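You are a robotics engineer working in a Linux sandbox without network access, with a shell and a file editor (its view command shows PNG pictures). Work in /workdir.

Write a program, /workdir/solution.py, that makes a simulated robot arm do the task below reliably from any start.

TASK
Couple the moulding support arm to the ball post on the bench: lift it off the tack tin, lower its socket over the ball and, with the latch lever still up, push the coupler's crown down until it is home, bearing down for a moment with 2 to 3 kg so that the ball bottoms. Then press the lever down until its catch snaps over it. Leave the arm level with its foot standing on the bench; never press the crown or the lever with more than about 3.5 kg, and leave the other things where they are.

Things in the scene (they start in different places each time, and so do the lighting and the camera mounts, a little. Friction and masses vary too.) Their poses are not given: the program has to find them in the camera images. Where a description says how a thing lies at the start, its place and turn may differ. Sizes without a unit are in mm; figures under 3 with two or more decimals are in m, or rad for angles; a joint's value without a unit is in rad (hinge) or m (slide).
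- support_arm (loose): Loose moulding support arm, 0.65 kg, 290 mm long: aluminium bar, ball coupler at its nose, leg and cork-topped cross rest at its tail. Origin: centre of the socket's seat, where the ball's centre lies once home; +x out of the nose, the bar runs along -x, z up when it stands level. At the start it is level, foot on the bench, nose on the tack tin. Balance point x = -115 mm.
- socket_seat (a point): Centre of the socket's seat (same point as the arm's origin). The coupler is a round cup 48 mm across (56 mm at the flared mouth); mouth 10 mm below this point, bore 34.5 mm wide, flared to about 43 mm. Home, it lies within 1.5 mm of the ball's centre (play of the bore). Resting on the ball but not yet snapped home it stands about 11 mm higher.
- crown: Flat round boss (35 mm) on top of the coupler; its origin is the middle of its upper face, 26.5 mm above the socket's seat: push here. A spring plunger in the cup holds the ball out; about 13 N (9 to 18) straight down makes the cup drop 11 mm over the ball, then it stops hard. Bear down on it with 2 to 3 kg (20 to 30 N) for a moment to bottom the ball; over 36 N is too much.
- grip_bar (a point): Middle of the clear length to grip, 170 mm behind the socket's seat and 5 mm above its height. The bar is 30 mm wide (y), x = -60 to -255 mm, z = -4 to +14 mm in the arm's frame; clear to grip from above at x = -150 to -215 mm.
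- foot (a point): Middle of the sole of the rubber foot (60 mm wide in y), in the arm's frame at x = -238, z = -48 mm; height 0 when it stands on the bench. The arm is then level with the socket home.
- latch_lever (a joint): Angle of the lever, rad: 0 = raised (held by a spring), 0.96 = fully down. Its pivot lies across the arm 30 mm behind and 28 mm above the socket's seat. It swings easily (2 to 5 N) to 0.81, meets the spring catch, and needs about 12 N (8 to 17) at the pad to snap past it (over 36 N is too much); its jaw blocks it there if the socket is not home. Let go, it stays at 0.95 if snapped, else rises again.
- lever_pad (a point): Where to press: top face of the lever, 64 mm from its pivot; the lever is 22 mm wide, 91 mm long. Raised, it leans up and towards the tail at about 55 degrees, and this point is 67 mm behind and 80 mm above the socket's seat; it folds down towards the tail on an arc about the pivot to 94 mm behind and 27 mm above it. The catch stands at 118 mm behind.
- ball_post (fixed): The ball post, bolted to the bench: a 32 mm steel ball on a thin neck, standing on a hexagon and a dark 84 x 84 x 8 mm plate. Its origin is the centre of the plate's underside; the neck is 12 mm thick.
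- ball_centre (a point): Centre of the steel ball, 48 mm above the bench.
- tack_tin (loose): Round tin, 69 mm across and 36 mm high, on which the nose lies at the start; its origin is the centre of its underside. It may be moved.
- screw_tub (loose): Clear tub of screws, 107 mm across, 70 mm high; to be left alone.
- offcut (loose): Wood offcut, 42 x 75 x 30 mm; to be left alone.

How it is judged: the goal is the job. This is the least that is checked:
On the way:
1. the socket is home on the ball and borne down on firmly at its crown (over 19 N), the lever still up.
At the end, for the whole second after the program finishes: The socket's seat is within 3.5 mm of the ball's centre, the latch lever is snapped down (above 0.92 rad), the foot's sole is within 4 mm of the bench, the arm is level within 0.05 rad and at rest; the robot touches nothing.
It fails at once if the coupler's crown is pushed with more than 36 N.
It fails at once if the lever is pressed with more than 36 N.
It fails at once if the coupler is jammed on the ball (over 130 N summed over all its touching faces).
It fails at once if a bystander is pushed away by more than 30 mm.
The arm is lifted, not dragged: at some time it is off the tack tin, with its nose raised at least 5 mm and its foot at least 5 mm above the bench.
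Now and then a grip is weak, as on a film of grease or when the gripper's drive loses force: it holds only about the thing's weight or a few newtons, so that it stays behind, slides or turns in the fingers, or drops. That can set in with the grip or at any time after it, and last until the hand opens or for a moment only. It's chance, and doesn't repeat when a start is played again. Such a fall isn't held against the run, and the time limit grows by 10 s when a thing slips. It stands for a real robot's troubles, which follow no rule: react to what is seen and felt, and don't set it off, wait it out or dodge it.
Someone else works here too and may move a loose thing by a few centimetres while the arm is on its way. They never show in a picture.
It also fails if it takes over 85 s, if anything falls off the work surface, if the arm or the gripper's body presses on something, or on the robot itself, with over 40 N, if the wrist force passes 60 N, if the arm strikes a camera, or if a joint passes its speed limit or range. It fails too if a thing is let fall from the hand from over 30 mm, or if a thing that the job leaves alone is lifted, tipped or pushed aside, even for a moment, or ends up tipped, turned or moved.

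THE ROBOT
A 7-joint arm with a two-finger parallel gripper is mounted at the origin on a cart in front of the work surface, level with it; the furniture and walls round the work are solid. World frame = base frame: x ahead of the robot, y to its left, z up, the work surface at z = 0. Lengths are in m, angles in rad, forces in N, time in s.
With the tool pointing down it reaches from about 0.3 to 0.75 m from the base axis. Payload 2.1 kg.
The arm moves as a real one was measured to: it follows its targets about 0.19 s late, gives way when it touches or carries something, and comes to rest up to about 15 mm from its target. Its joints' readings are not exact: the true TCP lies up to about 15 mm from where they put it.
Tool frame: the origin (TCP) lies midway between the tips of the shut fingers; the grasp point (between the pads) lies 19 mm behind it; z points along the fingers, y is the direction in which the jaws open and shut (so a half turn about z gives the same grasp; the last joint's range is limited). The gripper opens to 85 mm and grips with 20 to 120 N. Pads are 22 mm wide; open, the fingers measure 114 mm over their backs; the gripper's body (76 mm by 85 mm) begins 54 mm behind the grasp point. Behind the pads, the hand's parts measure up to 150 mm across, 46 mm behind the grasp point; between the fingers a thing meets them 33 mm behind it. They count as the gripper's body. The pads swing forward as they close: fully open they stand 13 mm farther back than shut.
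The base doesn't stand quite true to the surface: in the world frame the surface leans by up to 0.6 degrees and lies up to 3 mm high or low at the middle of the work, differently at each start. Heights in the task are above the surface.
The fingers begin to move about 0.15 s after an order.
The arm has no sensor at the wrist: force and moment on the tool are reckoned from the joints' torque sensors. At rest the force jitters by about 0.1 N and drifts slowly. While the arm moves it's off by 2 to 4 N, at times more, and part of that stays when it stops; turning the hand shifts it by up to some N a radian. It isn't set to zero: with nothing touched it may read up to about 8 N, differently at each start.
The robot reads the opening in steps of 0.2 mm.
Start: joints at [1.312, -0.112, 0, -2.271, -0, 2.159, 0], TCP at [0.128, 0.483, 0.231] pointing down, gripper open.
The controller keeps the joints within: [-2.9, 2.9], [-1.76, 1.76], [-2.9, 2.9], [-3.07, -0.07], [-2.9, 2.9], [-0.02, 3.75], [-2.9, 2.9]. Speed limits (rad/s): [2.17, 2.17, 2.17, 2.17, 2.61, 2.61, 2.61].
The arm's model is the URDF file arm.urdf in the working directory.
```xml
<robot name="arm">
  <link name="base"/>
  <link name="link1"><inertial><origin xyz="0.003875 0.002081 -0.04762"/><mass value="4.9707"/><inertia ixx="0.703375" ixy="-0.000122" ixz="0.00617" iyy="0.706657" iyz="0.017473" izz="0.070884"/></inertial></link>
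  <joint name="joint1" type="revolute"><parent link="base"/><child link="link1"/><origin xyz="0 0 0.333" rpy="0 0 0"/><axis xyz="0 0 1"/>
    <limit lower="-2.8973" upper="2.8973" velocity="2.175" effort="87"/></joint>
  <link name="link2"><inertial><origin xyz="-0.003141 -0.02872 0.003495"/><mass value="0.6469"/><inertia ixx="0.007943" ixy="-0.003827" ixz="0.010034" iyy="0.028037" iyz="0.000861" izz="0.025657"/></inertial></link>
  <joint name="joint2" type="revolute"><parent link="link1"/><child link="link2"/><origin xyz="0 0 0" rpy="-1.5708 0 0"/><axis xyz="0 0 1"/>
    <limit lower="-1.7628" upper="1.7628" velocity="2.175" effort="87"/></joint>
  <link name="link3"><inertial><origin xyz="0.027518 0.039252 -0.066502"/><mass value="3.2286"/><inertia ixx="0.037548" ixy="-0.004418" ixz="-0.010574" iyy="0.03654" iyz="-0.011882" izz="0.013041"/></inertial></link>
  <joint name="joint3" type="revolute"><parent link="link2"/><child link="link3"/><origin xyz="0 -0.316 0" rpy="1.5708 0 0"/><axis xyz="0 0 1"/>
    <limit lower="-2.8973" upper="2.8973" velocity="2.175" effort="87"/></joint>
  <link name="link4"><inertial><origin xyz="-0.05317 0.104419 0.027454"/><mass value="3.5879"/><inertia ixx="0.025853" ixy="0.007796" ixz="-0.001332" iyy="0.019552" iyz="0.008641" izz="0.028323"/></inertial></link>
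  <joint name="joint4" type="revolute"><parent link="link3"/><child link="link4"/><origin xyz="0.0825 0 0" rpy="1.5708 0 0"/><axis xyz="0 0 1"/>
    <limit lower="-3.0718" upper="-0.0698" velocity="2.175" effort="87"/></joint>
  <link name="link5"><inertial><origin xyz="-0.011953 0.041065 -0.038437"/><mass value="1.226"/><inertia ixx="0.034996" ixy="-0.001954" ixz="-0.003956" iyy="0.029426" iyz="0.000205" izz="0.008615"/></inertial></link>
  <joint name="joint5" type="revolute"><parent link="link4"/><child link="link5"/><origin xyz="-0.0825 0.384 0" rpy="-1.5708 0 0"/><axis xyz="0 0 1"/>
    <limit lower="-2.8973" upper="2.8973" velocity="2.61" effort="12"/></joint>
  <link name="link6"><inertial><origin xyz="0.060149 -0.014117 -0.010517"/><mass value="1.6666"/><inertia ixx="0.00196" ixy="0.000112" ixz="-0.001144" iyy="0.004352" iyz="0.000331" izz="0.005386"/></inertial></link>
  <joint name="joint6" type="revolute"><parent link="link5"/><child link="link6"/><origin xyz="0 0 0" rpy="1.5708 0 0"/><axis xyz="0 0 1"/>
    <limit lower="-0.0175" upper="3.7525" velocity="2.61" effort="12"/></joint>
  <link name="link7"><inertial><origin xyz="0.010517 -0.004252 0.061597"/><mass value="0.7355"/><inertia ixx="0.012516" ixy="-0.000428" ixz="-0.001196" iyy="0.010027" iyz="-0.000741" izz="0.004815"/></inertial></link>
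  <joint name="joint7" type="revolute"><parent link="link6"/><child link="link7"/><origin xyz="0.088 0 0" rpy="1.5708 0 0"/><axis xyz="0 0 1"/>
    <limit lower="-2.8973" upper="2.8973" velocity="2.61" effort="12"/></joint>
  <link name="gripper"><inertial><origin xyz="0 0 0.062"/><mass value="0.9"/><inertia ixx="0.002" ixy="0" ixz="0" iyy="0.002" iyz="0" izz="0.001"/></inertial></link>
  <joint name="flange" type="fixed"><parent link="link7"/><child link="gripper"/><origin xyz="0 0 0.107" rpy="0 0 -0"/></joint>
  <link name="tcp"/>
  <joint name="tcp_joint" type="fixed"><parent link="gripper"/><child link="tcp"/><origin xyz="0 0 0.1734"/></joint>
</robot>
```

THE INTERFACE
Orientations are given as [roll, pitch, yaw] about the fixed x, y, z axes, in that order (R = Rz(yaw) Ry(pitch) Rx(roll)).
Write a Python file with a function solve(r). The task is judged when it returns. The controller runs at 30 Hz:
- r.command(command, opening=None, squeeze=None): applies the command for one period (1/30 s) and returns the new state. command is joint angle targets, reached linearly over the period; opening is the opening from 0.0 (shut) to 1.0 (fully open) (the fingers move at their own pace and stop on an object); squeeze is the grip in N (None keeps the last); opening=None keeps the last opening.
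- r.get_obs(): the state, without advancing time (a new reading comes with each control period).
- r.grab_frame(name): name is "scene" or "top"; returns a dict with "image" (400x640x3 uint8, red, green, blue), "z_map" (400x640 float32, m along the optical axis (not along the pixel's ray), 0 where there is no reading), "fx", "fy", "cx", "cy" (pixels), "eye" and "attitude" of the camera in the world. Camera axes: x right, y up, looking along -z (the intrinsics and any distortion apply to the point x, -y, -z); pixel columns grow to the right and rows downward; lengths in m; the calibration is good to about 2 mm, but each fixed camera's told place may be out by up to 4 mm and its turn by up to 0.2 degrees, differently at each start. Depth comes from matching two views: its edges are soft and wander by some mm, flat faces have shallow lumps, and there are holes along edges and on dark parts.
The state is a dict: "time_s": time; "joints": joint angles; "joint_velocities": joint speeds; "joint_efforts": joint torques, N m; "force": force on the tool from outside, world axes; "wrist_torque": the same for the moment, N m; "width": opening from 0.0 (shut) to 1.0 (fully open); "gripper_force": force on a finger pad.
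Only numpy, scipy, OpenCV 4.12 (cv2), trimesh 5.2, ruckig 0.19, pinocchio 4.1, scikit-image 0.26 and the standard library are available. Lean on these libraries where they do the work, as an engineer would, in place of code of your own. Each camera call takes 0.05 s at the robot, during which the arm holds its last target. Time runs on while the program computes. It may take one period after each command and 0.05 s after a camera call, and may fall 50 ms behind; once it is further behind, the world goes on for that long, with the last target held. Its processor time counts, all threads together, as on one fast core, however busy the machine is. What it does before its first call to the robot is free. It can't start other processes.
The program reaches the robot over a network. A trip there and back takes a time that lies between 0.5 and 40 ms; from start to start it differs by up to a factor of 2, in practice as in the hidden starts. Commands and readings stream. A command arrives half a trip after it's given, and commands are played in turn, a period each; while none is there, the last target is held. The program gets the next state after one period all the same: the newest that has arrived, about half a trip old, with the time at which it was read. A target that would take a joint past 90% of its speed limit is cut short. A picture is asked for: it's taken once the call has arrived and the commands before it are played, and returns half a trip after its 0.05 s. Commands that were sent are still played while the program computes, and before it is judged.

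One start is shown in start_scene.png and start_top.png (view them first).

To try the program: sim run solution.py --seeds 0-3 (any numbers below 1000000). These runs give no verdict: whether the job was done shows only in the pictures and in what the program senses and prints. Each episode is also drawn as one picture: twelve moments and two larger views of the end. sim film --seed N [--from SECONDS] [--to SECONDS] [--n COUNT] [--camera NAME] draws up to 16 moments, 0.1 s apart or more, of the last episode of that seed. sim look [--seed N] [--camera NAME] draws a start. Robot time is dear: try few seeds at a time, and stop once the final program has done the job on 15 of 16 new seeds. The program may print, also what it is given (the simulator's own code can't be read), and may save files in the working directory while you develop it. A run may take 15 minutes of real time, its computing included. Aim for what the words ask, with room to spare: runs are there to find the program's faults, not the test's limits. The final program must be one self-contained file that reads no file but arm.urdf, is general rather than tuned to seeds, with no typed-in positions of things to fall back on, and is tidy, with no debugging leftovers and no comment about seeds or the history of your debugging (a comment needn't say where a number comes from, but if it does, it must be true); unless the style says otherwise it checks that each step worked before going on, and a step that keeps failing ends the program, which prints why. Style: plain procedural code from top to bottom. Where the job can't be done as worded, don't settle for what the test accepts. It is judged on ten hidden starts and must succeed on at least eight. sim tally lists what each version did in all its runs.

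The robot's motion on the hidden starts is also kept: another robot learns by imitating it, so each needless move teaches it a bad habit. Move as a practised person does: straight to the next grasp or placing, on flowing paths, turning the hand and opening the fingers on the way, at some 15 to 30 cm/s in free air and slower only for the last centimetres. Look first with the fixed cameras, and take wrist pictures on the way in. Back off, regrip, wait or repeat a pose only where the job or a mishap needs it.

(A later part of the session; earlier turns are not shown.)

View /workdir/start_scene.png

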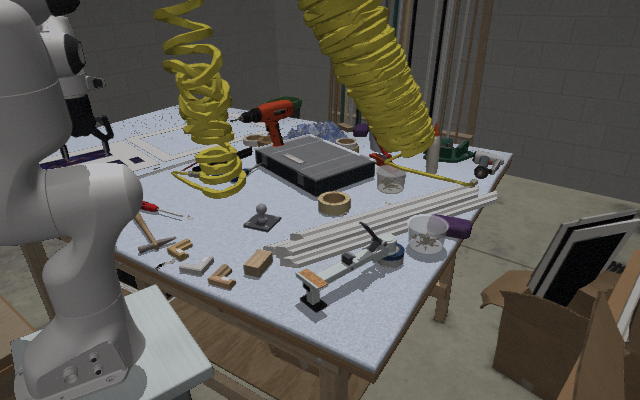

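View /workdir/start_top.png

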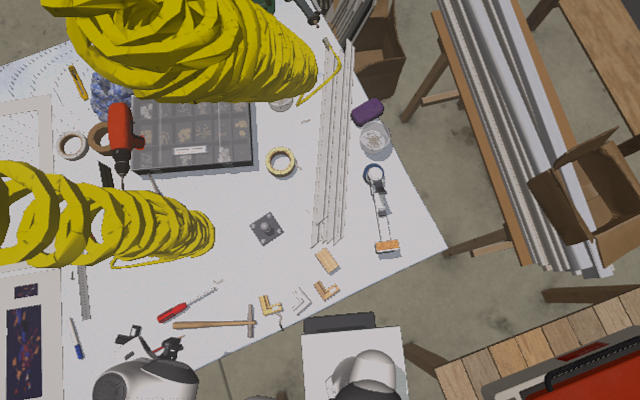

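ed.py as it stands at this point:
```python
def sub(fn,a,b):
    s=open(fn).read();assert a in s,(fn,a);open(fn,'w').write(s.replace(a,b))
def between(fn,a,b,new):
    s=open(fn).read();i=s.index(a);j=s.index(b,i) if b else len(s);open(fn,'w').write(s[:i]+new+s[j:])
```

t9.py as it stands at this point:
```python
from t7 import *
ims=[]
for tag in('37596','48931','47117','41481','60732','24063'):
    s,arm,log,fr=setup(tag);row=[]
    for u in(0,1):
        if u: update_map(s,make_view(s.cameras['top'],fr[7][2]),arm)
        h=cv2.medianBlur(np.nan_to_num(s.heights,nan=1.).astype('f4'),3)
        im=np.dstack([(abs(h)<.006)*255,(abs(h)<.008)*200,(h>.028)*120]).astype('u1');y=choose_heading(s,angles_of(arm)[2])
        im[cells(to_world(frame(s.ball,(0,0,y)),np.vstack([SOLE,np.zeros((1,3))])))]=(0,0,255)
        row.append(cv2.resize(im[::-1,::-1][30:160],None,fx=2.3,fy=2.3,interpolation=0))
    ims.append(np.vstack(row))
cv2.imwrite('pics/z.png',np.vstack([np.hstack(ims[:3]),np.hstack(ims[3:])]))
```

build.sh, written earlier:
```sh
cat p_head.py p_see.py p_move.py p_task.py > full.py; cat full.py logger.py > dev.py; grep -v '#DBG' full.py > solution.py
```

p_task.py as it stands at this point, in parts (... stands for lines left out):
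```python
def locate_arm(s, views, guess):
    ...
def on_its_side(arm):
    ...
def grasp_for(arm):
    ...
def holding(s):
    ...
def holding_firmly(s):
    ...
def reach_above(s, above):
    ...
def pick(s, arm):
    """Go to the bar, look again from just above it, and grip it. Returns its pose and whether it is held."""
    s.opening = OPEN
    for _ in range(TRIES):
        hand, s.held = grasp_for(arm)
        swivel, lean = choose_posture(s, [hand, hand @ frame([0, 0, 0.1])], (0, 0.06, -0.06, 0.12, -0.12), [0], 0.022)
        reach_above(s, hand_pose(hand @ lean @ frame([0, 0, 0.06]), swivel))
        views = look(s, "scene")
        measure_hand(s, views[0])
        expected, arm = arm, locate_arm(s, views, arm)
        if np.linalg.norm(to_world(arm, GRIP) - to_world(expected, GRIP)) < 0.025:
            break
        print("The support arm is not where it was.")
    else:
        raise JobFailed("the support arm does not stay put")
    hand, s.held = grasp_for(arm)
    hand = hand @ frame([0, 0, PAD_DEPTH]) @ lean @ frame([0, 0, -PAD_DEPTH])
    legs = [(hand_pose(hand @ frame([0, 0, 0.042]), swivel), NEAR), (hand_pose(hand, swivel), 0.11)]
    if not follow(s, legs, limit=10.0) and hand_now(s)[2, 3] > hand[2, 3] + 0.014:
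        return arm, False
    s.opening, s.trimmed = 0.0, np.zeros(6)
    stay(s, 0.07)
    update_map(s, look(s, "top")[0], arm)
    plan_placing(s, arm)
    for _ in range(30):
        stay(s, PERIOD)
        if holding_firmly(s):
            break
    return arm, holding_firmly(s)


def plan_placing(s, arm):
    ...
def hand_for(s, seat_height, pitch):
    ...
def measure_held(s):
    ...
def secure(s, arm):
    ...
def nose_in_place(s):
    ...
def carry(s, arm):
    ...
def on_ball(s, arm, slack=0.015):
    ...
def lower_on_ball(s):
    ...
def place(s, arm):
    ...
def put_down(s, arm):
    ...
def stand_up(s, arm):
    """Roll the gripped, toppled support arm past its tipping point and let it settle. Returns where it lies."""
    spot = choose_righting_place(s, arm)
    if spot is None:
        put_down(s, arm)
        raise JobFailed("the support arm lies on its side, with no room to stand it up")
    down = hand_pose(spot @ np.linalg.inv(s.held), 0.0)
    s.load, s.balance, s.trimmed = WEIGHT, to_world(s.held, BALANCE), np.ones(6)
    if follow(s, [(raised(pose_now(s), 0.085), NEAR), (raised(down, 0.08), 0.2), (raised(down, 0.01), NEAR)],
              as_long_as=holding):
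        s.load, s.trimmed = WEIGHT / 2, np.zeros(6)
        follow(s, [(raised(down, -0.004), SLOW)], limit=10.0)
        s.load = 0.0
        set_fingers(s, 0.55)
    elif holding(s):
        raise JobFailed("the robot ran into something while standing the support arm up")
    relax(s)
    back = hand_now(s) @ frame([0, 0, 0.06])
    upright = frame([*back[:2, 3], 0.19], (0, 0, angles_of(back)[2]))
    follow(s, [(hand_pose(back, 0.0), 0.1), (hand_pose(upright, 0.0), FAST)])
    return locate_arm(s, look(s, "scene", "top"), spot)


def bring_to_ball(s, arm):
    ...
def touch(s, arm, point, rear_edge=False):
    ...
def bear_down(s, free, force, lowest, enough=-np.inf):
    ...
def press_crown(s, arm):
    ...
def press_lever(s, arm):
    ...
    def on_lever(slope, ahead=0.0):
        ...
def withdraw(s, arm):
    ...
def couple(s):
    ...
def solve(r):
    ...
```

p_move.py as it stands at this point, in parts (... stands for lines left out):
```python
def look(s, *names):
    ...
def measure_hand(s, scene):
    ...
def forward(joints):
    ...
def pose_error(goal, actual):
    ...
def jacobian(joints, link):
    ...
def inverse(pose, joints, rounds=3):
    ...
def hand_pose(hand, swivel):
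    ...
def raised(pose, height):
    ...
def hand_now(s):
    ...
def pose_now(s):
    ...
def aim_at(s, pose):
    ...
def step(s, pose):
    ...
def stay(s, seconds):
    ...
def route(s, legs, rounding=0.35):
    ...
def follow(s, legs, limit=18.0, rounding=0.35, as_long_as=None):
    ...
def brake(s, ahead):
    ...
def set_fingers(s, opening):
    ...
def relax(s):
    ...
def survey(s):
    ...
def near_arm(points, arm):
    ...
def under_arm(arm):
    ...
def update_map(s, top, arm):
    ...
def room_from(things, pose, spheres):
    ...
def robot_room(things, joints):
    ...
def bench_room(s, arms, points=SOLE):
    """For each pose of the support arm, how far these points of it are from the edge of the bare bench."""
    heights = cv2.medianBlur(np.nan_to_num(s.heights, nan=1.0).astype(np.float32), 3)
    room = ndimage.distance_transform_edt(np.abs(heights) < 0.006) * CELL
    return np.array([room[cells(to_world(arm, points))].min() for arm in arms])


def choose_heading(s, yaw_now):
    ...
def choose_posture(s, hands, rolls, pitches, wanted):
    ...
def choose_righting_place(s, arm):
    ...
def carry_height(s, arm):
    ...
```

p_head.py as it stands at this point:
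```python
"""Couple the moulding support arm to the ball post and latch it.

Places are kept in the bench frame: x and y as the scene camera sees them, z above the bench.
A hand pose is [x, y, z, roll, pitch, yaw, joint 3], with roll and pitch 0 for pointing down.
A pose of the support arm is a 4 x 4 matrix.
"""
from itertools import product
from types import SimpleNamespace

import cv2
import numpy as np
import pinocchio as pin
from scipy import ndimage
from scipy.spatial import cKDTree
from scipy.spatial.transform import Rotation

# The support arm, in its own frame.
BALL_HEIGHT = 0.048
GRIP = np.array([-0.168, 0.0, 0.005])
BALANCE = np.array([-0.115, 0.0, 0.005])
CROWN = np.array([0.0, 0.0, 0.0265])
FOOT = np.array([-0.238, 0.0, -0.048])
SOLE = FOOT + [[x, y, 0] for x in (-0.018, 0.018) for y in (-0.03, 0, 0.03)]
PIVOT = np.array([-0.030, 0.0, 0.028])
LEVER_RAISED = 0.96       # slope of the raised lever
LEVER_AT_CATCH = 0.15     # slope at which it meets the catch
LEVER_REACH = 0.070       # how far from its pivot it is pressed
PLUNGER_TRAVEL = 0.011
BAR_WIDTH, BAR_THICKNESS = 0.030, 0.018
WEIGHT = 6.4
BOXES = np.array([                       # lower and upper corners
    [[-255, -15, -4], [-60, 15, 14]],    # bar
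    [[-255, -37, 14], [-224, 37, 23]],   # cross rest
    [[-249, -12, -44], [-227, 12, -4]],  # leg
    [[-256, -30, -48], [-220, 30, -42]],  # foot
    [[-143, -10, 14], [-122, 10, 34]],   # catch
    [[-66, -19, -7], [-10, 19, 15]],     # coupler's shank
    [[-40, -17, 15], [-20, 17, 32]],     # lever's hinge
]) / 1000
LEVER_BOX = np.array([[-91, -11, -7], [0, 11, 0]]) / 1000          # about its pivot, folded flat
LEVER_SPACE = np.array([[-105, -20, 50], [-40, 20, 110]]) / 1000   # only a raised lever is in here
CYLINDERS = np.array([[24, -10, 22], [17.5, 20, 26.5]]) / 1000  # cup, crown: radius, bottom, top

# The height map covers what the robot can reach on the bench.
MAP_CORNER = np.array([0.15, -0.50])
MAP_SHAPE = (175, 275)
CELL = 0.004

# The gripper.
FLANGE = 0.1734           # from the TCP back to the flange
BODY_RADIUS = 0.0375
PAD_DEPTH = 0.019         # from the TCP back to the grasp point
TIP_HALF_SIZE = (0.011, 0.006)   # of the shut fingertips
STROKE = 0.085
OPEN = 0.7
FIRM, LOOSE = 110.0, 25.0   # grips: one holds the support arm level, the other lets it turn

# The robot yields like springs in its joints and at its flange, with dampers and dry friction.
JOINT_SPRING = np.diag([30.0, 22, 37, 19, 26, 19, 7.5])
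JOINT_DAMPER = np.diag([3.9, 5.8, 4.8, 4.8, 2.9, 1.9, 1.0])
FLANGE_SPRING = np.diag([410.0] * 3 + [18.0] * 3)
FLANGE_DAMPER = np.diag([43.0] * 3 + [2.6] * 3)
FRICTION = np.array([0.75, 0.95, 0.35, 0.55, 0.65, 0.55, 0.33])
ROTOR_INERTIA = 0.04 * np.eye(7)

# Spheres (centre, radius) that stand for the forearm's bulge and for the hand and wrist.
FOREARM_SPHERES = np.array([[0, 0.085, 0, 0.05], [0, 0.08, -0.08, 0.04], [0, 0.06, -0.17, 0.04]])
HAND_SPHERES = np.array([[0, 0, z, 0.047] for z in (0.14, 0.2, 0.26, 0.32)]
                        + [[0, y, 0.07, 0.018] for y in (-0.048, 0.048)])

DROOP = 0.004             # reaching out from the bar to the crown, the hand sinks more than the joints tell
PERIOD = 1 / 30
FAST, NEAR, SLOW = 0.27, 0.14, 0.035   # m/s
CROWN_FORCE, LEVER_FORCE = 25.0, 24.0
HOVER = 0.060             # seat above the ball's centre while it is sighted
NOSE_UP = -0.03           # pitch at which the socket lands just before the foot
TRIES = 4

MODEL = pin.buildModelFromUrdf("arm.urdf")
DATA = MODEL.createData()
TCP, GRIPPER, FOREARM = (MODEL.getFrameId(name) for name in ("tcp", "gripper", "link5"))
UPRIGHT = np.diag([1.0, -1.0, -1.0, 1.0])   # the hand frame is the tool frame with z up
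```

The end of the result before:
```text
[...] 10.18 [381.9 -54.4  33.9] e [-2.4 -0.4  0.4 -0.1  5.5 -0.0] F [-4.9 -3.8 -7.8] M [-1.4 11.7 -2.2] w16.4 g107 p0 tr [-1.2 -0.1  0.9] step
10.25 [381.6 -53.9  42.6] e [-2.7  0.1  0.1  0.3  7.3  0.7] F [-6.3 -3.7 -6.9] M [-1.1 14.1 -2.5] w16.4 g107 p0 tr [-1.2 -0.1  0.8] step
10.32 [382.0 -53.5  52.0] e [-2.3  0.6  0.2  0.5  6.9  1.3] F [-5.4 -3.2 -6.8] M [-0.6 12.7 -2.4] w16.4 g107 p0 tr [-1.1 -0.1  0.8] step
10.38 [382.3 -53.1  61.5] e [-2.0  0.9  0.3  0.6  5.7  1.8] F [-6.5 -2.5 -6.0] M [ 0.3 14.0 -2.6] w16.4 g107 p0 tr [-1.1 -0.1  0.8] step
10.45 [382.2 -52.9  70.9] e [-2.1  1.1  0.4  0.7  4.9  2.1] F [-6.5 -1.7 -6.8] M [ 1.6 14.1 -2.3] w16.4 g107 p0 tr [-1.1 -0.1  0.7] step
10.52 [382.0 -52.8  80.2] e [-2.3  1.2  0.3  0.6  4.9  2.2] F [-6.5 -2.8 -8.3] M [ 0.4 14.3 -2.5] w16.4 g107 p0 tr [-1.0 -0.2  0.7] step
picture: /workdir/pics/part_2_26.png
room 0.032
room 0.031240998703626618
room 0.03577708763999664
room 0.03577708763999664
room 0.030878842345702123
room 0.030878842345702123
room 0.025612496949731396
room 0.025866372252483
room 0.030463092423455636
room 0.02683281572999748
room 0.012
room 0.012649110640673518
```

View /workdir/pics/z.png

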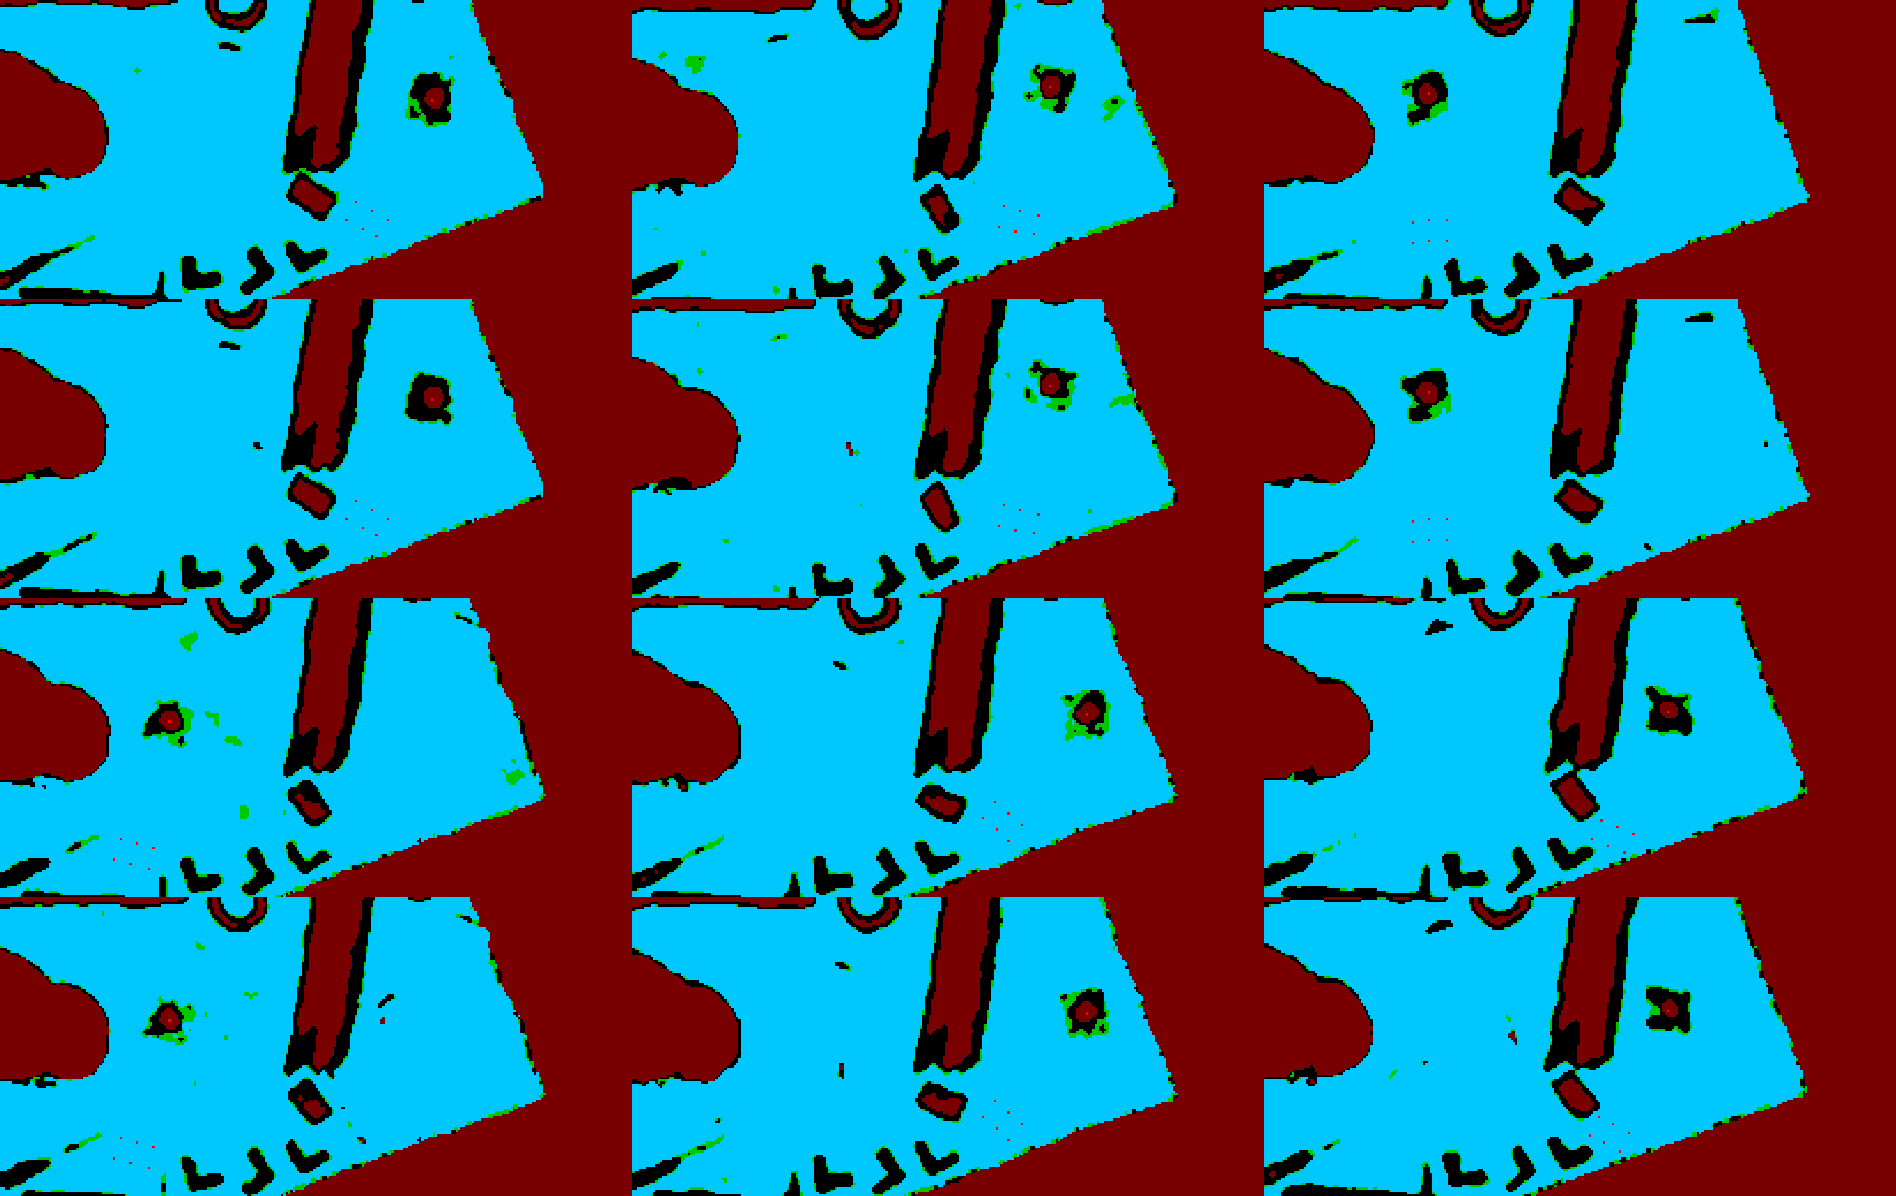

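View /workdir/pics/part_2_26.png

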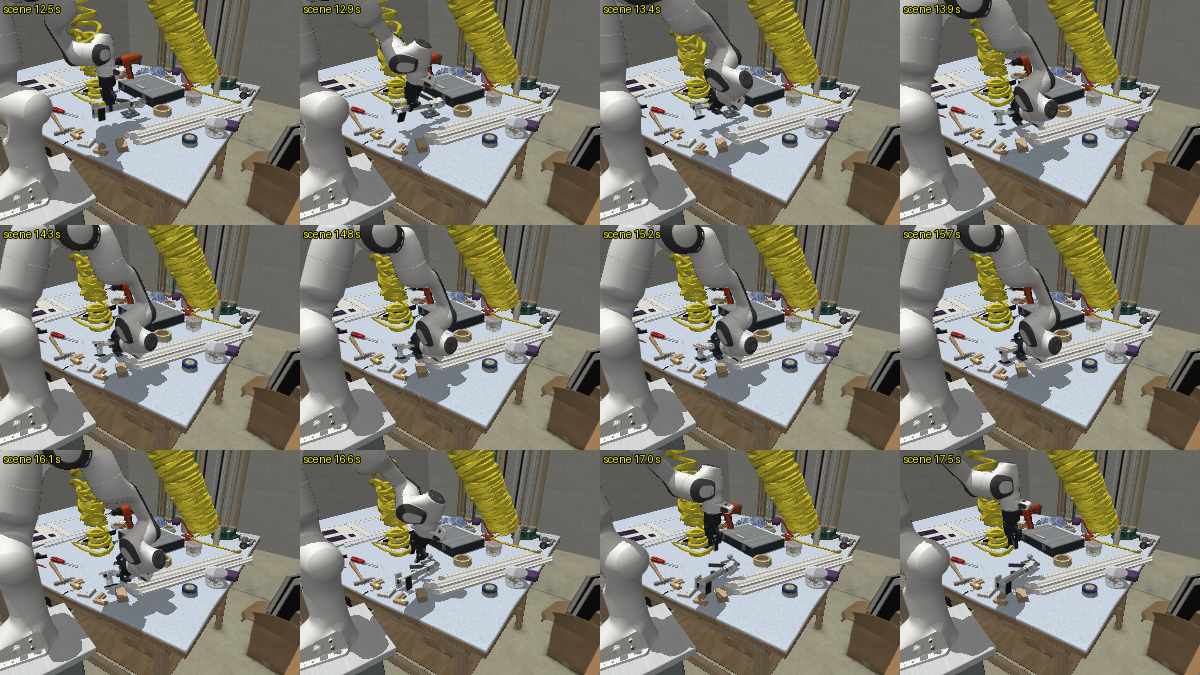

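```bash
cd /workdir; python - <<'E'
from ed import *
between('p_task.py','    back = hand_now(s) @','    return locate_arm(s, look(s, "scene", "top"), spot)','''    away = hand_now(s)[:2, 2] / np.linalg.norm(hand_now(s)[:2, 2])
    back = pose_now(s) + [*(0.065 * away), 0.015, 0, 0, 0, 0]
    upright = raised(back, 0.19 - back[2]) * [1, 1, 1, 0, 0, 1, 1]
    follow(s, [(back, 0.1), (raised(back, 0.06), NEAR), (upright, FAST)])
''')
sub('p_task.py','''        if holding_firmly(s):
            break
    return arm''','''        if holding_firmly(s):
            break
    stay(s, 0.1)
    return arm''')
sub('p_move.py','''    room = ndimage.distance_transform_edt(np.abs(heights) < 0.006) * CELL''','''    bare = remove_small_holes(np.abs(heights) < 0.006, max_size=12)
    room = ndimage.distance_transform_edt(bare) * CELL''')
sub('p_head.py','import Rotation\n','import Rotation\nfrom skimage.morphology import remove_small_holes\n')
E
sh build.sh; OMP_NUM_THREADS=1 python t9.py | tail -3; cat full.py inj.py > devinj.py; sim run devinj.py --seeds 26-28 | grep -v -e posture -e '^    room' -e 'press '
```

```bash
cd /workdir; sleep 1; sed -n '1,85p' solution.py; sed -n '/^def locate_arm/,$p' solution.py
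```

```text
room 0.02683281572999748
room 0.012
room 0.012649110640673518
seed 26: ran (53.63 s, 0.95 s of it while the program computed)
  peaks (forces smoothed over 0.04 s; joint_speed as a share of its limit): {'wrist_N': 24.18, 'joint_speed': 0.78}
  printed:
    start [0.573 0.295 0.047] [ 0.615 -0.125  0.048] [-0.029 -0.005  0.311] 0.5333
    pick True [ 0.614 -0.123  0.049] [0.086 0.003 0.325] [-5.7  9.9 -2. ] 0.33386416861826695 0.3358011957742022 5.6
    inject at 45 6
    glance 0.0 0.97; glance 0.0 0.96; The grip did not hold; taking the support arm again.
    located 0.5917638050856053 [0.559 0.23  0.024] [-1.72  0.06  0.1 ]
    located 0.5789899182042991 [0.559 0.231 0.024] [-1.7   0.07  0.1 ]
    pick True [0.559 0.231 0.024] [-1.704  0.066  0.104] [-8.9  5.1 -1.4] 0.19011709601873536 0.09580119577420199 11.8417
    The support arm lies on its side; standing it up.
    righting [0.55623103 0.20018484 0.02038021] [-0.42       0.15      -0.0956265] [ 0.02063121  0.397844    0.         -2.5193965   1.52111064  1.98578688
     -1.16150328]
    located 0.5244969198708931 [0.511 0.221 0.026] [-1.7   0.05  0.42]
    located 0.5892446371337972 [0.512 0.222 0.026] [-1.7   0.05  0.42]
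    pick True [0.512 0.222 0.026] [-1.705  0.049  0.425] [-9.2  4.6 -1.8] 0.19011709601873536 -0.26419880422579833 21.05
    The support arm lies on its side; standing it up.
    righting [0.47086274 0.31746251 0.02038021] [-0.42        0.15        0.82464388] [ 0.0835342   0.64169997  0.         -2.0188793   0.68580664  1.62224414
     -1.08082936]
    located 0.7899498800483892 [0.429 0.306 0.029] [-1.79  0.07  1.22]
    pick True [0.431 0.305 0.031] [-1.808  0.063  1.216] [-8.4  4.6 -0.2] 0.19011709601873536 -0.26419880422579833 30.5333
    The support arm lies on its side; standing it up.
    righting [0.42716062 0.34429953 0.02038021] [-0.42        0.15        1.21574271] [ 0.18728827  0.78461827  0.         -1.73017583  0.4377718   1.41959175
     -1.13158295]
    located 0.7833692174822708 [0.424 0.353 0.014] [-0.11  0.16  1.34]
    pick True [0.423 0.354 0.016] [0.04  0.144 1.359] [-9.5  4.5 -1.7] 0.3315456674473068 -0.26419880422579833 39.5167
    glance 0.0 0.85; glance 0.0 0.86; glance 0.06 0.84; held [-4.7 -4.9 79.7] [-0.008  0.004 -0.292] 0.86 [-10.6   5.9  -0.8] 42.475
    held [1.2 0.7 9.8] [-0.044 -0.039 -0.27 ] 0.81 [-11.8   4.7   1.7] 44.1417
    end 0 [ 0.8 -1.9 -2. ] [ 0.021  0.007 -0.27 ]
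    result 0.003766693618002078 True
    The support arm is coupled and latched.
seed 27: ran (13.1 s, 0.32 s of it while the program computed)
  peaks (forces smoothed over 0.04 s; joint_speed as a share of its limit): {'wrist_N': 8.36, 'joint_speed': 0.78}
  printed:
    start [ 0.558 -0.151  0.05 ] [0.6   0.206 0.047] [-0.034  0.002 -0.176] 0.4417
    pick True [0.599 0.205 0.047] [-0.048  0.002 -0.184] [-4.1  9.4 -4. ] 0.33386416861826695 -0.493777973571239 4.2083
    inject at 38 4
    glance 0.0 1.0; glance 0.01 0.98; The grip did not hold; taking the support arm again.
    located 0.7821999702008429 [ 0.562 -0.077  0.027] [ 1.7   0.05 -0.02]
    pick True [ 0.563 -0.076  0.026] [ 1.699  0.053 -0.014] [-2.4 11.8  1.3] 0.1947540983606557 -0.493777973571239 10.1
    The support arm lies on its side; standing it up.
    Stopped: the support arm lies on its side, with no room to stand it up
seed 28: ran (14.03 s, 0.5 s of it while the program computed)
  peaks (forces smoothed over 0.04 s; joint_speed as a share of its limit): {'wrist_N': 7.54, 'joint_speed': 0.32}
  printed:
    start [0.577 0.306 0.049] [ 0.641 -0.143  0.048] [ 0.003 -0.001 -0.378] 0.5417
    pick True [ 0.641 -0.143  0.048] [ 0.037 -0.001 -0.375] [-4.7  9.1 -1.5] 0.3361826697892271 -0.01299908918396514 5.3083
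    inject at 30 4
    glance 0.01 0.99; The grip did not hold; taking the support arm again.
    located 0.8150771159703254 [ 0.585 -0.091  0.027] [ 1.71  0.04 -0.38]
    pick True [ 0.584 -0.091  0.028] [ 1.675  0.041 -0.384] [-5.7  8.4  1.1] 0.19707259953161588 -0.01299908918396514 11.025
    The support arm lies on its side; standing it up.
    Stopped: the support arm lies on its side, with no room to stand it up
seed 26 drawn, picture: /workdir/pics/film_38_26.png
seed 27 drawn, picture: /workdir/pics/film_38_27.png
seed 28 drawn, picture: /workdir/pics/film_38_28.png
3 run
```

```text
"""Couple the moulding support arm to the ball post and latch it.

Places are kept in the bench frame: x and y as the scene camera sees them, z above the bench.
A hand pose is [x, y, z, roll, pitch, yaw, joint 3], with roll and pitch 0 for pointing down.
A pose of the support arm is a 4 x 4 matrix.
"""
from itertools import product
from types import SimpleNamespace

import cv2
import numpy as np
import pinocchio as pin
from scipy import ndimage
from scipy.spatial import cKDTree
from scipy.spatial.transform import Rotation
from skimage.morphology import remove_small_holes

# The support arm, in its own frame.
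BALL_HEIGHT = 0.048
GRIP = np.array([-0.168, 0.0, 0.005])
BALANCE = np.array([-0.115, 0.0, 0.005])
CROWN = np.array([0.0, 0.0, 0.0265])
FOOT = np.array([-0.238, 0.0, -0.048])
SOLE = FOOT + [[x, y, 0] for x in (-0.018, 0.018) for y in (-0.03, 0, 0.03)]
PIVOT = np.array([-0.030, 0.0, 0.028])
LEVER_RAISED = 0.96       # slope of the raised lever
LEVER_AT_CATCH = 0.15     # slope at which it meets the catch
LEVER_REACH = 0.070       # how far from its pivot it is pressed
PLUNGER_TRAVEL = 0.011
BAR_WIDTH, BAR_THICKNESS = 0.030, 0.018
WEIGHT = 6.4
BOXES = np.array([                       # lower and upper corners
    [[-255, -15, -4], [-60, 15, 14]],    # bar
    [[-255, -37, 14], [-224, 37, 23]],   # cross rest
    [[-249, -12, -44], [-227, 12, -4]],  # leg
    [[-256, -30, -48], [-220, 30, -42]],  # foot
    [[-143, -10, 14], [-122, 10, 34]],   # catch
    [[-66, -19, -7], [-10, 19, 15]],     # coupler's shank
    [[-40, -17, 15], [-20, 17, 32]],     # lever's hinge
]) / 1000
LEVER_BOX = np.array([[-91, -11, -7], [0, 11, 0]]) / 1000          # about its pivot, folded flat
LEVER_SPACE = np.array([[-105, -20, 50], [-40, 20, 110]]) / 1000   # only a raised lever is in here
CYLINDERS = np.array([[24, -10, 22], [17.5, 20, 26.5]]) / 1000  # cup, crown: radius, bottom, top

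# The height map covers what the robot can reach on the bench.
MAP_CORNER = np.array([0.15, -0.50])
MAP_SHAPE = (175, 275)
CELL = 0.004

# The gripper.
FLANGE = 0.1734           # from the TCP back to the flange
BODY_RADIUS = 0.0375
PAD_DEPTH = 0.019         # from the TCP back to the grasp point
TIP_HALF_SIZE = (0.011, 0.006)   # of the shut fingertips
STROKE = 0.085
OPEN = 0.7
FIRM, LOOSE = 110.0, 25.0   # grips: one holds the support arm level, the other lets it turn

# The robot yields like springs in its joints and at its flange, with dampers and dry friction.
JOINT_SPRING = np.diag([30.0, 22, 37, 19, 26, 19, 7.5])
JOINT_DAMPER = np.diag([3.9, 5.8, 4.8, 4.8, 2.9, 1.9, 1.0])
FLANGE_SPRING = np.diag([410.0] * 3 + [18.0] * 3)
FLANGE_DAMPER = np.diag([43.0] * 3 + [2.6] * 3)
FRICTION = np.array([0.75, 0.95, 0.35, 0.55, 0.65, 0.55, 0.33])
ROTOR_INERTIA = 0.04 * np.eye(7)

# Spheres (centre, radius) that stand for the forearm's bulge and for the hand and wrist.
FOREARM_SPHERES = np.array([[0, 0.085, 0, 0.05], [0, 0.08, -0.08, 0.04], [0, 0.06, -0.17, 0.04]])
HAND_SPHERES = np.array([[0, 0, z, 0.047] for z in (0.14, 0.2, 0.26, 0.32)]
                        + [[0, y, 0.07, 0.018] for y in (-0.048, 0.048)])

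DROOP = 0.004             # reaching out from the bar to the crown, the hand sinks more than the joints tell
PERIOD = 1 / 30
FAST, NEAR, SLOW = 0.27, 0.14, 0.035   # m/s
CROWN_FORCE, LEVER_FORCE = 25.0, 24.0
HOVER = 0.060             # seat above the ball's centre while it is sighted
NOSE_UP = -0.03           # pitch at which the socket lands just before the foot
TRIES = 4

MODEL = pin.buildModelFromUrdf("arm.urdf")
DATA = MODEL.createData()
TCP, GRIPPER, FOREARM = (MODEL.getFrameId(name) for name in ("tcp", "gripper", "link5"))
UPRIGHT = np.diag([1.0, -1.0, -1.0, 1.0])   # the hand frame is the tool frame with z up

class JobFailed(Exception):
def locate_arm(s, views, guess):
    """The support arm's pose: near the guess if it is still there, else wherever something new lies."""
    points = raised_points(views, hand_now(s))
    arm = fit_shape(ARM, points, guess, (0.015, 0.008, 0.006))
    shift, turn = np.linalg.norm(pose_error(arm, guess).reshape(2, 3), axis=1)
    if shift < 0.010 and turn < 0.15 and agreement(views, points, arm) > 0.65:
        return arm
    views = views if len(views) > 1 else views + look(s, "top")
    points = raised_points(views, hand_now(s))
    points = points[points[:, 2] < 0.17]
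    fresh = points[np.isinf(s.fixtures.query(points, distance_upper_bound=0.008)[0])]
    poses = [arm]
    for rolls in ([0.0], [-1.6, 1.6, -0.7, 0.7]):
        poses += arm_candidates(points, fresh, rolls)
        arm, score = best_candidate(views, points, fresh, poses)
        if score > 0.78:
            break
    if score < 0.45:
        raise JobFailed("the support arm is lost from sight")
    return arm


def on_its_side(arm):
    return abs(angles_of(arm)[0]) > 0.85


def grasp_for(arm):
    """The hand frame that holds the bar from above, and the support arm's pose in that frame."""
    roll, pitch, yaw = angles_of(arm)
    if abs(roll) > 2.3:
        raise JobFailed("the support arm lies upside down")
    quarter = np.sign(roll) * np.pi / 2 * on_its_side(arm)
    roll, pitch = (0.0 if abs(angle) < 0.08 else angle for angle in (roll - quarter, pitch))
    grip = frame(to_world(arm, GRIP), (roll, pitch, yaw))
    turned = abs(wrap(yaw - np.arctan2(grip[1, 3], grip[0, 3]))) > 2.0
    hand = grip @ frame([0, 0, -0.012 if quarter else -PAD_DEPTH], (0, 0, np.pi * turned))
    return hand, np.linalg.inv(hand) @ grip @ frame([0, 0, 0], (quarter, 0, 0)) @ frame(-GRIP)


def holding(s):
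    return abs(s.state["width"] * STROKE - (BAR_THICKNESS if on_its_side(s.held) else BAR_WIDTH)) < 0.006


def holding_firmly(s):
    return holding(s) and s.state["gripper_force"] > 0.5 * FIRM


def reach_above(s, above):
    """Go to a hand pose just above the bar: from afar in a curve, and over the lever's height."""
    start, legs = pose_now(s), [(above, NEAR)]
    distance = np.linalg.norm((above - start)[:2])
    if distance > 0.2:
        via = (start + raised(above, 0.1)) / 2
        via[:2] *= np.clip(np.hypot(*via[:2]), 0.38, 0.46) / np.hypot(*via[:2])
        legs = [(via, FAST), (raised(above, 0.05), FAST)] + legs
    elif distance > 0.04:
        top = max(start[2], above[2] + 0.08)
        legs = [(raised(start, top - start[2]), FAST), (raised(above, top - above[2]), FAST)] + legs
    if not follow(s, legs, rounding=0.5):
        raise JobFailed("the robot ran into something on its way to the support arm")
    stay(s, 0.07)


def pick(s, arm):
    """Go to the bar, look again from just above it, and grip it. Returns its pose and whether it is held."""
    s.opening = OPEN
    for _ in range(TRIES):
        hand, s.held = grasp_for(arm)
        swivel, lean = choose_posture(s, [hand, hand @ frame([0, 0, 0.1])], (0, 0.06, -0.06, 0.12, -0.12), [0], 0.022)
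        reach_above(s, hand_pose(hand @ lean @ frame([0, 0, 0.06]), swivel))
        views = look(s, "scene")
        measure_hand(s, views[0])
        expected, arm = arm, locate_arm(s, views, arm)
        if np.linalg.norm(to_world(arm, GRIP) - to_world(expected, GRIP)) < 0.025:
            break
        print("The support arm is not where it was.")
    else:
        raise JobFailed("the support arm does not stay put")
    hand, s.held = grasp_for(arm)
    hand = hand @ frame([0, 0, PAD_DEPTH]) @ lean @ frame([0, 0, -PAD_DEPTH])
    legs = [(hand_pose(hand @ frame([0, 0, 0.042]), swivel), NEAR), (hand_pose(hand, swivel), 0.11)]
    if not follow(s, legs, limit=10.0) and hand_now(s)[2, 3] > hand[2, 3] + 0.014:
        return arm, False
    s.opening, s.trimmed = 0.0, np.zeros(6)
    stay(s, 0.07)
    update_map(s, look(s, "top")[0], arm)
    plan_placing(s, arm)
    for _ in range(30):
        stay(s, PERIOD)
        if holding_firmly(s):
            break
    stay(s, 0.1)
    return arm, holding_firmly(s)


def plan_placing(s, arm):
    """Choose the heading on the ball, and the robot's posture for working there."""
    s.heading = choose_heading(s, angles_of(arm)[2])
    stations = [frame(s.ball, (0, 0, s.heading)) @ frame(p) for p in (CROWN, [0, 0, 0.11], [-0.085, 0, 0.14])]
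    s.swivel, s.lean = choose_posture(s, stations, (0, 0.12, -0.12, 0.24, -0.24), (0, -0.2), 0.035)


def hand_for(s, seat_height, pitch):
    """The hand pose that holds the socket's seat so high above the ball's centre."""
    goal = frame(s.ball + [0, 0, seat_height], (0, pitch, s.heading))
    return hand_pose(goal @ np.linalg.inv(s.held), s.swivel)


def measure_held(s):
    """See how the support arm sits in the hand, where it may have turned. Returns its pose, or None if it is gone."""
    views = look(s, "scene", "top")
    measure_hand(s, views[0])
    hand = hand_now(s)
    points = raised_points(views, hand)
    arm, score = None, 0.5
    for turn in (0.02, 0.2, 0.4, 0.6, 0.8):
        guess = hand @ s.held @ frame(GRIP, (0, turn, 0)) @ frame(-GRIP)
        fitted = fit_shape(ARM, points, guess, (0.018, 0.009, 0.006))
        if agreement(views, points, fitted) > score:
            arm, score = fitted, agreement(views, points, fitted)
        if score > 0.7:
            break
    if arm is not None:
        seen = np.linalg.inv(hand) @ arm
        s.held = frame(seen[:3, 3], (0, angles_of(seen)[1], angles_of(s.held)[2]))
    return arm


def secure(s, arm):
    """Whether the support arm, as last seen, is firmly in the hand and straight enough to be placed."""
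    return (arm is not None and holding_firmly(s) and abs(angles_of(s.held)[1]) < 0.2
            and abs(to_world(s.held, GRIP)[2] - PAD_DEPTH) < 0.016)


def nose_in_place(s):
    """A glance on the way: does the scene camera still see the coupler where the hand should hold it?"""
    view = SimpleNamespace(camera=s.cameras["scene"], picture=s.r.grab_frame("scene"))
    s.state = s.r.get_obs()
    gaps = depth_beyond(view, to_world(hand_now(s) @ s.held, ARM.core[ARM.core[:, 0] > -0.05]))
    return np.sum(gaps > 0.015) <= 4 * np.sum(gaps < 0.015)


def carry(s, arm):
    """Lift the support arm and bring its socket over the ball; stop early if the grip gives way."""
    height = carry_height(s, arm)
    lift = s.ball[2] + height - min(arm[2, 3], to_world(arm, FOOT)[2] - FOOT[2])
    legs = [(raised(pose_now(s), max(lift, 0.0)), NEAR), (hand_for(s, height, NOSE_UP), FAST)]
    poses, unloaded = route(s, legs, rounding=0.5), s.force + [0, 0, s.load]
    s.balance, s.trimmed = to_world(s.held, BALANCE), np.ones(6)
    index, glance_at = 0, 22
    while index < len(poses):
        s.load = min(s.load + WEIGHT / 5, WEIGHT)
        step(s, poses[index])
        trouble = not holding_firmly(s) or np.linalg.norm(s.force - unloaded + [0, 0, s.load]) > 12
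        if glance_at <= index < len(poses) - 12 and not trouble:
            trouble, glance_at = not nose_in_place(s), index + 18
            for index in (index + 1, index + 2):   # the periods that the picture took
                aim_at(s, poses[index])
        if trouble:
            brake(s, poses[index:])
            break
        index += 1
    stay(s, 0.07)


def on_ball(s, arm, slack=0.015):
    """Whether the socket is over the ball, with the foot down on the bench."""
    miss = arm[:3, 3] - s.ball
    return (np.linalg.norm(miss[:2]) < slack and -0.010 < miss[2] < PLUNGER_TRAVEL + 0.0065
            and abs(to_world(arm, FOOT)[2]) < 0.012)


def lower_on_ball(s):
    """Centre the socket over the ball, and lower it until the ball and the bench have the weight."""
    legs = [(hand_for(s, 0.042, NOSE_UP), 0.10), (hand_for(s, 0.024, NOSE_UP), 0.07),
            (hand_for(s, PLUNGER_TRAVEL - 0.003, NOSE_UP), SLOW)]
    for pose in route(s, legs):
        left = pose[2] - legs[-1][0][2]
        s.load = WEIGHT * np.clip(left / 0.006, 0, 1)
        s.trimmed = np.ones(6) * (left > 0.014)
        step(s, pose)
    stay(s, 0.1)


def place(s, arm):
    """Take the gripped support arm onto the ball. Returns its pose as last seen, there or after a slip."""
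    for _ in range(TRIES + 1):
        carry(s, arm)
        arm = measure_held(s)
        if secure(s, arm) and np.linalg.norm(arm[:2, 3] - s.ball[:2]) < 0.03:
            lower_on_ball(s)
            arm = measure_held(s)
        if not secure(s, arm) or on_ball(s, arm, slack=0.008):
            return arm
        print("The socket is not on the ball yet; trying again.")
    put_down(s, arm)
    raise JobFailed("the socket does not go over the ball")


def put_down(s, arm):
    """After a mishap: lay down what is still held, open the hand and rise. Returns where the support arm lies.

    The support arm is let turn in the fingers about its nose, with its foot on bare bench if there is some near.
    """
    if holding(s):
        down = pose_now(s)
        if arm is None or on_its_side(arm):
            down[2] = BALL_HEIGHT + GRIP[2] - PAD_DEPTH
        else:
            support = ndimage.maximum_filter(np.nan_to_num(s.heights), size=7)[cells(arm[:3, 3])]
            seat = [*arm[:2, 3], min(arm[2, 3], support + 0.012)]
            turns = np.arange(-0.6, 0.61, 0.05)
            pitch = np.arcsin((seat[2] - BALL_HEIGHT) / FOOT[0])
            arms = [frame(seat, (0, pitch, angles_of(arm)[2] + turn)) for turn in turns]
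            best = np.argmax(np.minimum(bench_room(s, arms), 0.016) - 0.005 * np.abs(turns))
            down[:3] = to_world(arms[best], GRIP) - [0, 0, PAD_DEPTH]
            down[3:6] = 0, 0, down[5] + turns[best]
            arm = arms[best]
        s.load, s.trimmed, s.squeeze = WEIGHT / 2, np.zeros(6), LOOSE
        aside = raised(down, max(min(0.045, pose_now(s)[2] - down[2]), 0.0))
        follow(s, [(aside, NEAR), (raised(down, -0.004), 0.07)], limit=11.0, as_long_as=holding)
    guess = hand_now(s) @ s.held if arm is None else arm
    relax(s)
    set_fingers(s, OPEN)
    follow(s, [(raised(pose_now(s), np.clip(0.11 - hand_now(s)[2, 3], 0.01, 0.08)), NEAR)])
    views = look(s, "scene", "top")
    measure_hand(s, views[0])
    return locate_arm(s, views, guess)


def stand_up(s, arm):
    """Roll the gripped, toppled support arm past its tipping point and let it settle. Returns where it lies."""
    spot = choose_righting_place(s, arm)
    if spot is None:
        put_down(s, arm)
        raise JobFailed("the support arm lies on its side, with no room to stand it up")
    down = hand_pose(spot @ np.linalg.inv(s.held), 0.0)
    s.load, s.balance, s.trimmed = WEIGHT, to_world(s.held, BALANCE), np.ones(6)
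    if follow(s, [(raised(pose_now(s), 0.085), NEAR), (raised(down, 0.08), 0.2), (raised(down, 0.01), NEAR)],
              as_long_as=holding):
        s.load, s.trimmed = WEIGHT / 2, np.zeros(6)
        follow(s, [(raised(down, -0.004), SLOW)], limit=10.0)
        s.load = 0.0
        set_fingers(s, 0.55)
    elif holding(s):
        raise JobFailed("the robot ran into something while standing the support arm up")
    relax(s)
    away = hand_now(s)[:2, 2] / np.linalg.norm(hand_now(s)[:2, 2])
    back = pose_now(s) + [*(0.065 * away), 0.015, 0, 0, 0, 0]
    upright = raised(back, 0.19 - back[2]) * [1, 1, 1, 0, 0, 1, 1]
    follow(s, [(back, 0.1), (raised(back, 0.06), NEAR), (upright, FAST)])
    return locate_arm(s, look(s, "scene", "top"), spot)


def bring_to_ball(s, arm):
    """Take the support arm to the ball, again after a slip, and let go of it there. Returns its pose."""
    for _ in range(TRIES + 1):
        arm, gripped = pick(s, arm)
        if gripped and on_its_side(arm):
            print("The support arm lies on its side; standing it up.")
            arm = stand_up(s, arm)
            continue
        if gripped:
            arm = place(s, arm)
        if arm is not None and on_ball(s, arm):
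            set_fingers(s, 0.6)
            relax(s)
            return arm
        print("The grip did not hold; taking the support arm again.")
        arm = put_down(s, arm)
        if on_ball(s, arm):
            return arm
    raise JobFailed("the support arm keeps slipping from the fingers")


def touch(s, arm, point, rear_edge=False):
    """The hand pose that puts the shut fingertips on a point of the support arm.

    They touch with the edge that a lean makes the lowest, or with their rear edge if asked.
    """
    roll, pitch, _ = angles_of(s.lean)
    edge = np.array([-TIP_HALF_SIZE[0] * (rear_edge or pitch < 0), -TIP_HALF_SIZE[1] * np.sign(roll), 0])
    return hand_pose(arm @ frame(point) @ s.lean @ frame(-edge, (0, 0, angles_of(s.held)[2])), s.swivel)


def bear_down(s, free, force, lowest, enough=-np.inf):
    """Press down with a force, counted from the reading 'free', for a moment or until below 'enough'.

    Returns the heights of the first firm touch and of the end, or None if nothing bore the
    force above 'lowest'. The push eases as the fingers sink, so that a snap ends softly.
    """
    effort, borne, height = 3.0, 0.0, hand_now(s)[2, 3]
    touched, result = None, None
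    for _ in range(150):
        felt, last, height = s.force[2] - free, height, hand_now(s)[2, 3]
        if touched is None and felt > 6.0:
            touched = height
        borne += PERIOD * (felt > force - 2.0)
        if height < lowest:
            break
        if borne > 0.4 or height < enough:
            result = (height if touched is None else touched, height)
            break
        effort += PERIOD * np.clip(7.0 * (force - felt), -30, 50 if felt < 6.0 else 32) - 1700 * (last - height)
        effort = np.clip(effort, 0, force + 12)
        sinking = -jacobian(s.state["joints"], TCP)[2] @ s.state["joint_velocities"]
        s.push = max(effort - 170 * max(sinking, 0), 0)
        stay(s, PERIOD)
    while s.push > 0:
        s.push = max(s.push - 6.0, 0.0)
        stay(s, PERIOD)
    return result


def press_crown(s, arm):
    """Go over the raised lever to the crown and push the coupler home.

    Returns by how much the crown then stands higher than expected, or None if it is not home.
    """
    start, home = pose_now(s), touch(s, arm, CROWN + [0, 0, DROOP])
    over = touch(s, arm, np.array([-0.085, 0, 0.145]))
    legs = [(raised(start, over[2] - 0.04 - start[2]), FAST), (over, FAST)] if start[2] < over[2] - 0.04 else []
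    legs += [(raised(home, 0.08), FAST), (raised(home, PLUNGER_TRAVEL + 0.013), NEAR), (raised(home, 0.003), SLOW)]
    free = []
    for pose in route(s, legs, rounding=0.4):
        if pose[2] > BALL_HEIGHT + 0.05:
            s.opening = 0.0
        clear = pose[2] > home[2] + PLUNGER_TRAVEL + 0.007
        if clear:
            free.append(s.force[2])
        s.trimmed = np.ones(6) * clear
        step(s, pose)
    result = bear_down(s, np.median(free[-7:]), CROWN_FORCE, home[2] - 0.015)
    if result is None:
        return None
    touched, height = result
    return height - home[2] + DROOP if touched - height > 0.007 or height < home[2] + 0.005 else None


def press_lever(s, arm):
    """Fold the lever along its arc and snap it past the catch."""
    def on_lever(slope, ahead=0.0):
        return touch(s, arm, PIVOT + LEVER_REACH * np.array([-np.cos(slope), 0, np.sin(slope)]) + [ahead, 0, 0], True)

    s.trimmed = np.ones(6)
    ready, down = on_lever(LEVER_RAISED, 0.018), on_lever(-0.015)
    legs = [(raised(pose_now(s), 0.02), NEAR), (ready, 0.2)]
    legs += [(on_lever(slope), 0.10) for slope in np.linspace(LEVER_RAISED, 0.3, 6)]
    legs += [(on_lever(LEVER_AT_CATCH - 0.1), SLOW)]
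    free = s.force[2]
    for pose in route(s, legs, rounding=0.3):
        if np.linalg.norm((pose - ready)[:3]) < 0.015:
            free, s.trimmed = s.force[2], np.zeros(6)
        step(s, pose)
    bear_down(s, free, LEVER_FORCE, down[2] - 0.012, enough=down[2] + 0.001)


def withdraw(s, arm):
    """Rise clear of the lever and look. Returns the support arm's pose and whether the lever is down."""
    relax(s)
    follow(s, [(raised(pose_now(s), 0.03), 0.2), (touch(s, arm, np.array([-0.03, 0, 0.125])), 0.2)], limit=np.inf)
    stay(s, 0.1)
    views = look(s, "scene")
    measure_hand(s, views[0])
    arm = locate_arm(s, views, arm)
    standing = np.sum(box_distance(to_local(arm, raised_points(views, hand_now(s))), *LEVER_SPACE) < 0)
    return arm, standing < 8


def couple(s):
    arm = survey(s)
    for _ in range(TRIES):
        if not on_ball(s, arm):
            arm = bring_to_ball(s, arm)
        arm = frame([*(arm[:2, 3] + s.ball[:2]) / 2, s.ball[2]], (0, 0, angles_of(arm)[2]))
        high = press_crown(s, arm)
        if high is not None:
            press_lever(s, frame([0, 0, high]) @ arm)
        arm, lever_down = withdraw(s, arm)
        if high is not None and lever_down and on_ball(s, arm):
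            return
        print("The coupler is not home." if high is None else "The lever did not stay down.")
    raise JobFailed("the coupler cannot be pressed home and latched")


def solve(r):
    state = r.get_obs()
    joints = np.array(state["joints"])
    s = SimpleNamespace(r=r, state=state, force=np.array(state["force"]), history=[joints] * 5,
                        aim=hand_pose(forward(joints), joints[2]), offset=np.zeros(3), opening=OPEN, squeeze=FIRM,
                        trim=np.zeros(6), trimmed=np.ones(6), sliding=np.zeros(7),
                        load=0.0, push=0.0, balance=np.zeros(3), heading=0.0)
    try:
        couple(s)
        print("The support arm is coupled and latched.")
    except JobFailed as reason:
        print("Stopped:", reason)
```

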